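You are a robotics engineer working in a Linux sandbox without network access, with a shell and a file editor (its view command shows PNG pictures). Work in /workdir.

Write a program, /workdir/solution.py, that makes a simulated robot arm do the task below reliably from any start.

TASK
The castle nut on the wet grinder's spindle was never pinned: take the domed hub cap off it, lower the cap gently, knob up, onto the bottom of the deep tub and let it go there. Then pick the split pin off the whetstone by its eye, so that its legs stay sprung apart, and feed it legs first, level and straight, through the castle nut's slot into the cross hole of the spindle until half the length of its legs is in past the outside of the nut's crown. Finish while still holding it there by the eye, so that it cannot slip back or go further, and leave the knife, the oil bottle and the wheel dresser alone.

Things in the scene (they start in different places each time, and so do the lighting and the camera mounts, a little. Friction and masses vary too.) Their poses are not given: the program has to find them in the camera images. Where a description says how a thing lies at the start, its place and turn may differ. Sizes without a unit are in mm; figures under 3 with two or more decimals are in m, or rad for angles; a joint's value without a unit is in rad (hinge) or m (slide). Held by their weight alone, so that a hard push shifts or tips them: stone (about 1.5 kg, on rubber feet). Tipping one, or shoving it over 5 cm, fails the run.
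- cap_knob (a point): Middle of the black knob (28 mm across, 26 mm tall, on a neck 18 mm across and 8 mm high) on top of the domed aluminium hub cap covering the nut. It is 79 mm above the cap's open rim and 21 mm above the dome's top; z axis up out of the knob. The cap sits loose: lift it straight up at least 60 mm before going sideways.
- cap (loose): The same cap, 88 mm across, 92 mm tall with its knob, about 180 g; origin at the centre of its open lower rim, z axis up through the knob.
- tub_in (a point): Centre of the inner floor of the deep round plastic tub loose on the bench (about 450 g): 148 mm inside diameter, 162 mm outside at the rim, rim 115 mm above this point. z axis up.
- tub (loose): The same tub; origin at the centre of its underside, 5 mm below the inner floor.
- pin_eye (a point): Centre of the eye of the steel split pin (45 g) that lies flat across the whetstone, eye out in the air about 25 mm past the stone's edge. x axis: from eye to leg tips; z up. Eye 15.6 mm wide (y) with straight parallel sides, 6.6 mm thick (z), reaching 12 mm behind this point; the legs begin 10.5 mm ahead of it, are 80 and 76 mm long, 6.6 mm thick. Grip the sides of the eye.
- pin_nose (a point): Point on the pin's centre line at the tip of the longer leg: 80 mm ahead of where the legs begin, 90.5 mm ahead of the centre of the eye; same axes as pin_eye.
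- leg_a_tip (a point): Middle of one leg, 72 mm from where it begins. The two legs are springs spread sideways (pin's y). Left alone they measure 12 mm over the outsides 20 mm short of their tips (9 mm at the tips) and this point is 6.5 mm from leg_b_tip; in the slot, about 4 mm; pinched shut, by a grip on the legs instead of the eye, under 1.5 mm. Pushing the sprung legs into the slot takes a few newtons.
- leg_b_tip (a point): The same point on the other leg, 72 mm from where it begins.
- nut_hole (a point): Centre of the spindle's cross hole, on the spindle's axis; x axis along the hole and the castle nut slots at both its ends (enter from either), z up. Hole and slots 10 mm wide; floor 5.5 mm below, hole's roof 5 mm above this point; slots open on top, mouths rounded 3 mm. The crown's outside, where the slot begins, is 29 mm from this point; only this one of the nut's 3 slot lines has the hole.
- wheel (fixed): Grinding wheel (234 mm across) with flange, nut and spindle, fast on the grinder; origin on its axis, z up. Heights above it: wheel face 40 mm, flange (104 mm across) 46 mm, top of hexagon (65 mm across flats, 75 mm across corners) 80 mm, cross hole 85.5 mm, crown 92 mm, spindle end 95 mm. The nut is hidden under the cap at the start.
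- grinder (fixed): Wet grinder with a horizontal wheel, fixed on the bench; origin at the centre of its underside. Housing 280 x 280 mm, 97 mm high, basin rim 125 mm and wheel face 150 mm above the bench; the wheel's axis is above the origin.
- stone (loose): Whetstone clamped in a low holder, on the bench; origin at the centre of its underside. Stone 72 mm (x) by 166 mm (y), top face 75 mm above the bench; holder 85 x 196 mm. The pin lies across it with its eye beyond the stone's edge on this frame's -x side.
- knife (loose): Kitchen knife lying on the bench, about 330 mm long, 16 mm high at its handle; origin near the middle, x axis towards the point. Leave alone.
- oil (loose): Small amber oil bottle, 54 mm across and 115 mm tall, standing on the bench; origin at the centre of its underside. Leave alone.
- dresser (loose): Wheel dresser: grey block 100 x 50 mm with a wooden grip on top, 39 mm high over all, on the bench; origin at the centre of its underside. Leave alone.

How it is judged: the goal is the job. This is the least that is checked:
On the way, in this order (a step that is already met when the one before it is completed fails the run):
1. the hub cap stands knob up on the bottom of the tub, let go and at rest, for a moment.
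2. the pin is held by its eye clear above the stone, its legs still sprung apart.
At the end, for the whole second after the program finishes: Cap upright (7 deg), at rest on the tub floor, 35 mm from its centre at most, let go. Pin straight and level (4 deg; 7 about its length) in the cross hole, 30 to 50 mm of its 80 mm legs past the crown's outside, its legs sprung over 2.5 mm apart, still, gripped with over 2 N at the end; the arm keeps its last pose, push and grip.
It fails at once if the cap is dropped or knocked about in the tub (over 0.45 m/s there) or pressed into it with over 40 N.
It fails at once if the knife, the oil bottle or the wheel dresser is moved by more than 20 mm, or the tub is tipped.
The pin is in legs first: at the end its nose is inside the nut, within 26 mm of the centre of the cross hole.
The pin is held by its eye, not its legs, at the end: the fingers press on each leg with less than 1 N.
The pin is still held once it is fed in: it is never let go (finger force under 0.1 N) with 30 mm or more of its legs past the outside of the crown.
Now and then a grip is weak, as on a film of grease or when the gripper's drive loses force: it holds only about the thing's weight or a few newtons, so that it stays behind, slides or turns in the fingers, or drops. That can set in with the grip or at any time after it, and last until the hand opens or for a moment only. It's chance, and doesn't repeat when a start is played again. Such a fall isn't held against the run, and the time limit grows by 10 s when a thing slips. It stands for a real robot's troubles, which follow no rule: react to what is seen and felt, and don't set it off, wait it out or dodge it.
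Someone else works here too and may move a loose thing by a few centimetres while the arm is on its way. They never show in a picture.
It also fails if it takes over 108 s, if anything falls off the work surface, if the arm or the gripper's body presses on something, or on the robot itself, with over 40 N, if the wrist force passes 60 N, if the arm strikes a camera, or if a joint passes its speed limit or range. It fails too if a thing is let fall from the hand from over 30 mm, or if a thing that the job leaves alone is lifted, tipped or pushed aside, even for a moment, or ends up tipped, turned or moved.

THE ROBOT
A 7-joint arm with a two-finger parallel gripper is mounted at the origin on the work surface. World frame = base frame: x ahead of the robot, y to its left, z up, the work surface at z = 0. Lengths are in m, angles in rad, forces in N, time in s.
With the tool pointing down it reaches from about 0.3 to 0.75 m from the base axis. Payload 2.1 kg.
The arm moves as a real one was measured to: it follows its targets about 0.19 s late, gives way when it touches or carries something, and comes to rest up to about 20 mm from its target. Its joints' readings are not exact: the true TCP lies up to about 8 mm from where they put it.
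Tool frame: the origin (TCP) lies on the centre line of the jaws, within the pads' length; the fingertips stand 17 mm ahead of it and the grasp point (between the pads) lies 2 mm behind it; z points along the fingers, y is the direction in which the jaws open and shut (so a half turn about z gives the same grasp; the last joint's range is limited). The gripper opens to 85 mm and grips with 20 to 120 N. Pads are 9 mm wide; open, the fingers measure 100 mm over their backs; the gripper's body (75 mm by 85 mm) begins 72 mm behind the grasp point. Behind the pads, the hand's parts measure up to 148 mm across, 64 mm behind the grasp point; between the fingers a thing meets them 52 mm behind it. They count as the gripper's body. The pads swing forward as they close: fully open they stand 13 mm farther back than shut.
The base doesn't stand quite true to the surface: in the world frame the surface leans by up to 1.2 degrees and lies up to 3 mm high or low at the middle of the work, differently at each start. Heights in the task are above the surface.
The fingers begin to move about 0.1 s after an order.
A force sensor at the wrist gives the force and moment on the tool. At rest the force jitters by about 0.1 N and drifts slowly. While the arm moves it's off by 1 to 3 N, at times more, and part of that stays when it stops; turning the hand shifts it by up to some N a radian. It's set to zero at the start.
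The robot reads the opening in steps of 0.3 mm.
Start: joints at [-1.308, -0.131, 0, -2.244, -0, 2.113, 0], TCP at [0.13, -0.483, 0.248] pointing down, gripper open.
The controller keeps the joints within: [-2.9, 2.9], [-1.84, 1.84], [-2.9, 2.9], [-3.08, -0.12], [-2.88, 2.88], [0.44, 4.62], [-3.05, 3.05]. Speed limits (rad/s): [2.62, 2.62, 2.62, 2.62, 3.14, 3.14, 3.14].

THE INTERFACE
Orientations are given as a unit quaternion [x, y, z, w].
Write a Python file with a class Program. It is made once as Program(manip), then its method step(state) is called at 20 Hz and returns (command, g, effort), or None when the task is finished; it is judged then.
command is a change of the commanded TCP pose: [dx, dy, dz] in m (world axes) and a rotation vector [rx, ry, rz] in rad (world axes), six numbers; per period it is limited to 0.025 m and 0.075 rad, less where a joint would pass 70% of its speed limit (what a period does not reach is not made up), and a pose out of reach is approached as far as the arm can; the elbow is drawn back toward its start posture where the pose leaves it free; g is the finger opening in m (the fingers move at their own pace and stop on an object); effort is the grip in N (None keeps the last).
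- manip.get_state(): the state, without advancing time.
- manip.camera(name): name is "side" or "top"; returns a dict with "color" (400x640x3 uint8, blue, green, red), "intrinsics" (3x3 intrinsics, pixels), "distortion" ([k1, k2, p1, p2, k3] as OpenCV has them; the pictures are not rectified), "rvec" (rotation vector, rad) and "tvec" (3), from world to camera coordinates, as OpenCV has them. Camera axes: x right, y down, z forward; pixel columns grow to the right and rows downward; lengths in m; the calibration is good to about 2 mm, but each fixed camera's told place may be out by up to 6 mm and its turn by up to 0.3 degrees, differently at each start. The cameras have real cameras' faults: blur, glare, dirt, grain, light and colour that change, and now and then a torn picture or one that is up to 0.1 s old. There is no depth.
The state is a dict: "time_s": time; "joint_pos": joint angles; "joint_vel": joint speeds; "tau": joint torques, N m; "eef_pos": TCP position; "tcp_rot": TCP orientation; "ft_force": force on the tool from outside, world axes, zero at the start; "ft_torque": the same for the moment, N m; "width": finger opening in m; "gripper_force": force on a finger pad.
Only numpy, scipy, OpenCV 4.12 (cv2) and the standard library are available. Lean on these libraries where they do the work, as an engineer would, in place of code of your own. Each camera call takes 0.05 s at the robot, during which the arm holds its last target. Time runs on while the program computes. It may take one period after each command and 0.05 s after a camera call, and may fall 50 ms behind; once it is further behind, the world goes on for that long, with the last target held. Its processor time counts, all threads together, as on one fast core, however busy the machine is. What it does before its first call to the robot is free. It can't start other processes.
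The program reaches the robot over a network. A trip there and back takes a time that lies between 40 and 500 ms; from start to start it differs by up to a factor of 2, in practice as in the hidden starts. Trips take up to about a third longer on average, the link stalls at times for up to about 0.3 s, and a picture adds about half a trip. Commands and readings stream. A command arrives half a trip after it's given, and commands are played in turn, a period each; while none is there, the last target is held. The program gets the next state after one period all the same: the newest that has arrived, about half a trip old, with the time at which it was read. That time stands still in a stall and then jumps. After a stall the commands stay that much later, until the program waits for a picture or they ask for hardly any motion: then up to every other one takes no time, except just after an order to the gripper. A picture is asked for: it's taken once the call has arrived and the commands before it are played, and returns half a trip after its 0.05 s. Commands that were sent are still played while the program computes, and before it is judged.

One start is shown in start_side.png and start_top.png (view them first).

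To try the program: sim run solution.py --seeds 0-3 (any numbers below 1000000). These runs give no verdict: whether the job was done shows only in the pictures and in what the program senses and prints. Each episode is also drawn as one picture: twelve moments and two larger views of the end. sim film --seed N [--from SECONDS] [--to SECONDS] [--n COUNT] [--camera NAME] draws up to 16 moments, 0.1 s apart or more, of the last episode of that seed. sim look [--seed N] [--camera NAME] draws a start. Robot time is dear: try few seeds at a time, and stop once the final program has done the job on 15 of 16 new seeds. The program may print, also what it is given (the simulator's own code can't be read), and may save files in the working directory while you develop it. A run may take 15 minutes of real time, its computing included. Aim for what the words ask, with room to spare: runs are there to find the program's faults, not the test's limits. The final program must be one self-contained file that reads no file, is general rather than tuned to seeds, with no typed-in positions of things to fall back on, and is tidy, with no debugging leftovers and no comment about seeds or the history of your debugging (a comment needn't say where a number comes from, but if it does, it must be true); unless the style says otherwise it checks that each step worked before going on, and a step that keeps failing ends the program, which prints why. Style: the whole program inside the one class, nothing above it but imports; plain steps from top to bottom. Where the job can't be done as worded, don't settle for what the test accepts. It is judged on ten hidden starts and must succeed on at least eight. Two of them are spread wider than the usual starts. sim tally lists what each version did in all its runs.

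View /workdir/start_side.png

View /workdir/start_top.png

```bash
cd /workdir; ls -la; sim --help; sim run --help; sim look --help; sim film --help; nproc; python3 -V
```

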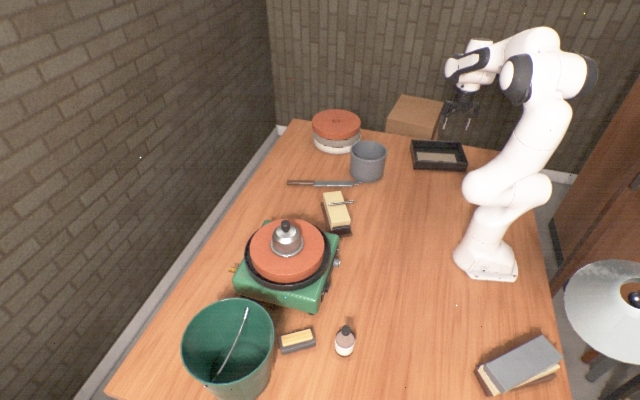

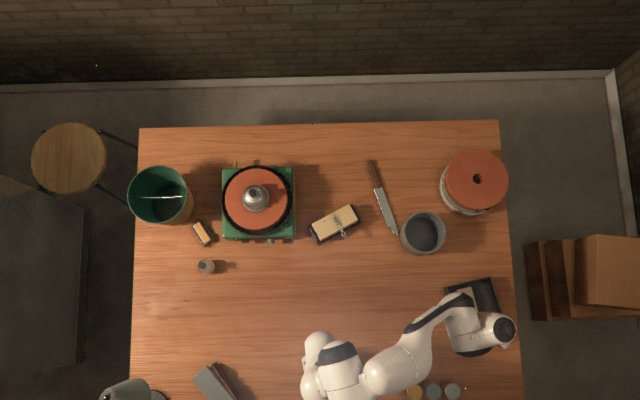

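```text
total 716
drwxr-xr-x  3 agent agent   4096 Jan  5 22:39 .
drwxr-xr-x 23 root  root    4096 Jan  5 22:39 ..
drwxr-xr-x  2 agent agent   4096 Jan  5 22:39 pics
-rw-r--r--  1 agent agent 382720 Jan  1  1970 start_side.png
-rw-r--r--  1 agent agent 334189 Jan  1  1970 start_top.png
usage: sim [-h] {run,look,film,tally} ...

positional arguments:
  {run,look,film,tally}

options:
  -h, --help            show this help message and exit
usage: sim run [-h] [--seeds SEEDS] [--film] program

positional arguments:
  program

options:
  -h, --help     show this help message and exit
  --seeds SEEDS
  --film
usage: sim look [-h] [--seed SEED] [--camera CAMERA]

options:
  -h, --help       show this help message and exit
  --seed SEED
  --camera CAMERA
usage: sim film [-h] [--seed SEED] [--from START] [--to STOP] [--n N]
                [--camera CAMERA]

options:
  -h, --help       show this help message and exit
  --seed SEED
  --from START
  --to STOP
  --n N
  --camera CAMERA
4
Python 3.13.15
```

```bash
cd /workdir; ls pics; for s in 1 2 3; do sim look --seed $s; done; sim look --seed 1 --camera foo; sim tally; ls -R .; python3 -c "import matplotlib; print(1)"; pip list 2>/dev/null
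```

```text
picture: /workdir/pics/look_1.png
picture: /workdir/pics/look_2.png
picture: /workdir/pics/look_3.png
no runs yet
.:
pics
start_side.png
start_top.png

./pics:
look_1.png
look_2.png
look_3.png
refused: cameras: side, top
Traceback (most recent call last):
  File "<string>", line 1, in <module>
    import matplotlib; print(1)
    ^^^^^^^^^^^^^^^^^
ModuleNotFoundError: No module named 'matplotlib'
```

View /workdir/pics/look_1.png

View /workdir/pics/look_2.png

View /workdir/pics/look_3.png

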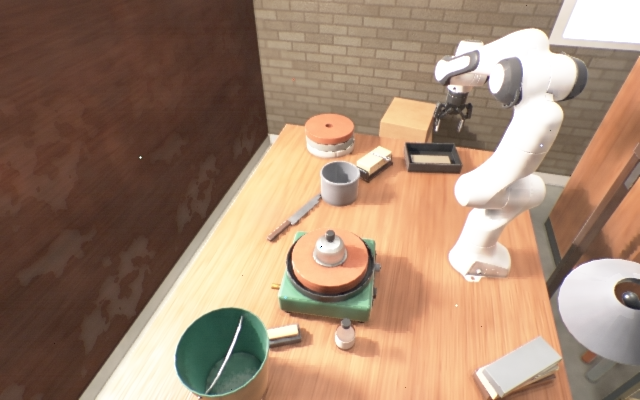

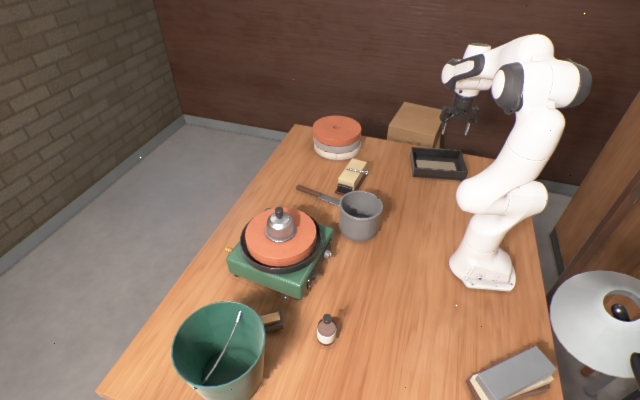

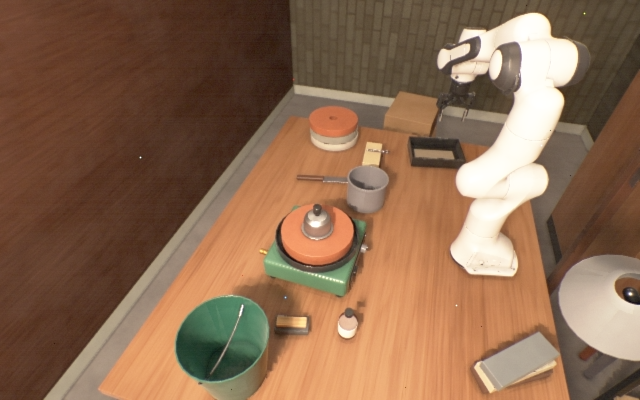

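```bash
cd /workdir; mkdir -p data dev; cat > dev/grab.py <<'E'
import numpy as np, pickle, time, os
class Program:
    def __init__(s, m): s.m=m; s.n=0
    def step(s, st):
        out={'side':[], 'top':[], 'st':st}
        ts=[]
        for i in range(5):
            for c in ('side','top'):
                out[c].append(s.m.camera(c)); ts.append(round(s.m.get_state()['time_s'],3))
        print(ts); print(st)
        for c in ('side','top'): print({k:np.round(v,4).tolist() for k,v in out[c][0].items() if k!='color'})
        f='/workdir/data/start_%d.pkl'%(time.time()*1000); print(f)
        pickle.dump(out,open(f,'wb'))
        return None
E
time sim run dev/grab.py --seeds 0-3; ls data pics
```

```text
seed 0: ran (6.82 s)
  peaks (forces smoothed over 0.04 s; joint_speed as a share of its limit): {'wrist_N': 0.05, 'joint_speed': 0.0}
  printed:
    [0.367, 0.925, 1.467, 2.067, 2.558, 3.042, 3.7, 4.175, 4.742, 5.292]
    {'time_s': 0.0, 'joint_pos': array([-1.30801986e+00, -1.26768053e-01,  3.80623788e-05, -2.24290919e+00,
           -4.17146611e-08,  2.11270782e+00,  3.75131710e-05]), 'joint_vel': array([-0.00196046, -0.0009125 , -0.00151518, -0.0003106 ,  0.00098154,
            0.00286619,  0.00014077]), 'tau': array([ -0.07163969, -26.72442224,  -0.19867085,  23.48816991,
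             0.68686914,   2.48804836,  -0.06753324]), 'eef_pos': array([ 0.12990275, -0.48284476,  0.24651571]), 'tcp_rot': array([ 0.79364956, -0.60837278, -0.00136394, -0.0010424 ]), 'ft_force': array([0., 0., 0.]), 'ft_torque': array([-0.00386004, -0.00249682, -0.00580612]), 'gripper_force': 0.0, 'width': 0.085475}
    {'intrinsics': [[363.0833, 0.0, 323.55], [0.0, 362.6333, 200.5417], [0.0, 0.0, 1.0]], 'distortion': [-0.0547, 0.0589, -0.0007, 0.0007, -0.0194], 'rvec': [0.396, -2.739, 1.2079], 'tvec': [0.5256, 0.2175, 1.2796]}
    {'intrinsics': [[512.1111, 0.0, 324.9444], [0.0, 512.1111, 211.9444], [0.0, 0.0, 1.0]], 'distortion': [-0.0057, 0.0, 0.0, 0.0, 0.0], 'rvec': [2.1323, -2.111, 0.1821], 'tvec': [-0.0066, 0.5627, 1.9506]}
    /workdir/data/start_1799214961219.pkl
seed 1: ran (4.8 s)
  peaks (forces smoothed over 0.04 s; joint_speed as a share of its limit): {'wrist_N': 0.06, 'joint_speed': 0.0}
  printed:
    [0.242, 0.617, 0.967, 1.317, 1.65, 1.975, 2.333, 2.667, 3.075, 3.408]
    {'time_s': 0.0, 'joint_pos': array([-1.30799600e+00, -1.26762597e-01,  4.50670798e-06, -2.24293664e+00,
            6.85601818e-06,  2.11277000e+00, -1.00825164e-05]), 'joint_vel': array([-0.0016865 , -0.00026095,  0.00218227,  0.00173409,  0.00130481,
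            0.0014089 ,  0.00068911]), 'tau': array([  0.43343538, -26.91707535,   0.36837991,  23.43257237,
             0.69930698,   2.47329288,  -0.06775681]), 'eef_pos': array([ 0.12990136, -0.48285112,  0.24650582]), 'tcp_rot': array([ 0.7936601 , -0.60835906, -0.00134921, -0.00103756]), 'ft_force': array([0., 0., 0.]), 'ft_torque': array([ 0.00572954, -0.01310892,  0.00387841]), 'gripper_force': 0.0, 'width': 0.085475}
    {'intrinsics': [[363.0833, 0.0, 323.55], [0.0, 362.6333, 200.5417], [0.0, 0.0, 1.0]], 'distortion': [-0.0547, 0.0589, -0.0007, 0.0007, -0.0194], 'rvec': [0.3705, -2.761, 1.2397], 'tvec': [0.5147, 0.2179, 1.2872]}
    {'intrinsics': [[512.1111, 0.0, 324.9444], [0.0, 512.1111, 211.9444], [0.0, 0.0, 1.0]], 'distortion': [-0.0057, 0.0, 0.0, 0.0, 0.0], 'rvec': [2.1566, -2.1229, 0.1981], 'tvec': [-0.0145, 0.5681, 1.9366]}
    /workdir/data/start_1799214958534.pkl
seed 2: ran (6.47 s)
  peaks (forces smoothed over 0.04 s; joint_speed as a share of its limit): {'wrist_N': 0.06, 'joint_speed': 0.0}
  printed:
    [0.35, 0.858, 1.358, 1.817, 2.417, 2.9, 3.392, 3.9, 4.417, 5.0]
    {'time_s': 0.0, 'joint_pos': array([-1.30796356e+00, -1.26741831e-01,  1.99819421e-05, -2.24291085e+00,
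           -1.95389573e-05,  2.11279105e+00,  6.02314376e-06]), 'joint_vel': array([ 0.00106602,  0.00090818,  0.0010279 , -0.00108378,  0.00083418,
            0.00101288,  0.000454  ]), 'tau': array([ -0.19084936, -26.6791143 ,  -0.33842656,  23.5004641 ,
             0.68696959,   2.49208904,  -0.07451796]), 'eef_pos': array([ 0.12992311, -0.48286051,  0.24650908]), 'tcp_rot': array([ 0.79367391, -0.60834108, -0.00134636, -0.00101984]), 'ft_force': array([0., 0., 0.]), 'ft_torque': array([ 0.00144296,  0.00752804, -0.00410005]), 'gripper_force': 0.0, 'width': 0.085475}
    {'intrinsics': [[363.0833, 0.0, 323.55], [0.0, 362.6333, 200.5417], [0.0, 0.0, 1.0]], 'distortion': [-0.0547, 0.0589, -0.0007, 0.0007, -0.0194], 'rvec': [0.4215, -2.7352, 1.2173], 'tvec': [0.5245, 0.2308, 1.2829]}
    {'intrinsics': [[512.1111, 0.0, 324.9444], [0.0, 512.1111, 211.9444], [0.0, 0.0, 1.0]], 'distortion': [-0.0057, 0.0, 0.0, 0.0, 0.0], 'rvec': [2.1081, -2.1095, 0.1626], 'tvec': [0.028, 0.5582, 1.9284]}
    /workdir/data/start_1799214959628.pkl
seed 3: ran (5.1 s)
  peaks (forces smoothed over 0.04 s; joint_speed as a share of its limit): {'wrist_N': 0.05, 'joint_speed': 0.0}
  printed:
    [0.275, 0.633, 0.983, 1.375, 1.717, 2.092, 2.45, 2.867, 3.242, 3.692]
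    {'time_s': 0.0, 'joint_pos': array([-1.30798723e+00, -1.26768690e-01, -3.98814916e-06, -2.24291364e+00,
            3.90036890e-05,  2.11275761e+00,  1.35272193e-05]), 'joint_vel': array([ 1.79028555e-04,  9.48516813e-04, -7.63584525e-04, -1.45373367e-03,
           -2.18325962e-04, -6.92509767e-04, -8.01777838e-06]), 'tau': array([ -0.53707474, -26.99409155,  -0.72667371,  23.39237873,
             0.67449047,   2.46976603,  -0.06522149]), 'eef_pos': array([ 0.12990938, -0.48285567,  0.24651832]), 'tcp_rot': array([ 0.79364798, -0.60837489, -0.0013339 , -0.0010438 ]), 'ft_force': array([0., 0., 0.]), 'ft_torque': array([-0.00381326, -0.00530111, -0.00810633]), 'gripper_force': 0.0, 'width': 0.085475}
    {'intrinsics': [[363.0833, 0.0, 323.55], [0.0, 362.6333, 200.5417], [0.0, 0.0, 1.0]], 'distortion': [-0.0547, 0.0589, -0.0007, 0.0007, -0.0194], 'rvec': [0.3766, -2.7404, 1.209], 'tvec': [0.5227, 0.1865, 1.2794]}
    {'intrinsics': [[512.1111, 0.0, 324.9444], [0.0, 512.1111, 211.9444], [0.0, 0.0, 1.0]], 'distortion': [-0.0057, 0.0, 0.0, 0.0, 0.0], 'rvec': [2.1392, -2.1109, 0.1786], 'tvec': [-0.0127, 0.5392, 1.9591]}
    /workdir/data/start_1799214958526.pkl
4 run
data:
start_1799214958526.pkl
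start_1799214958534.pkl
start_1799214959628.pkl
start_1799214961219.pkl

pics:
look_1.png
look_2.png
look_3.png

real	0m15.567s
user	0m0.033s
sys	0m0.013s
```

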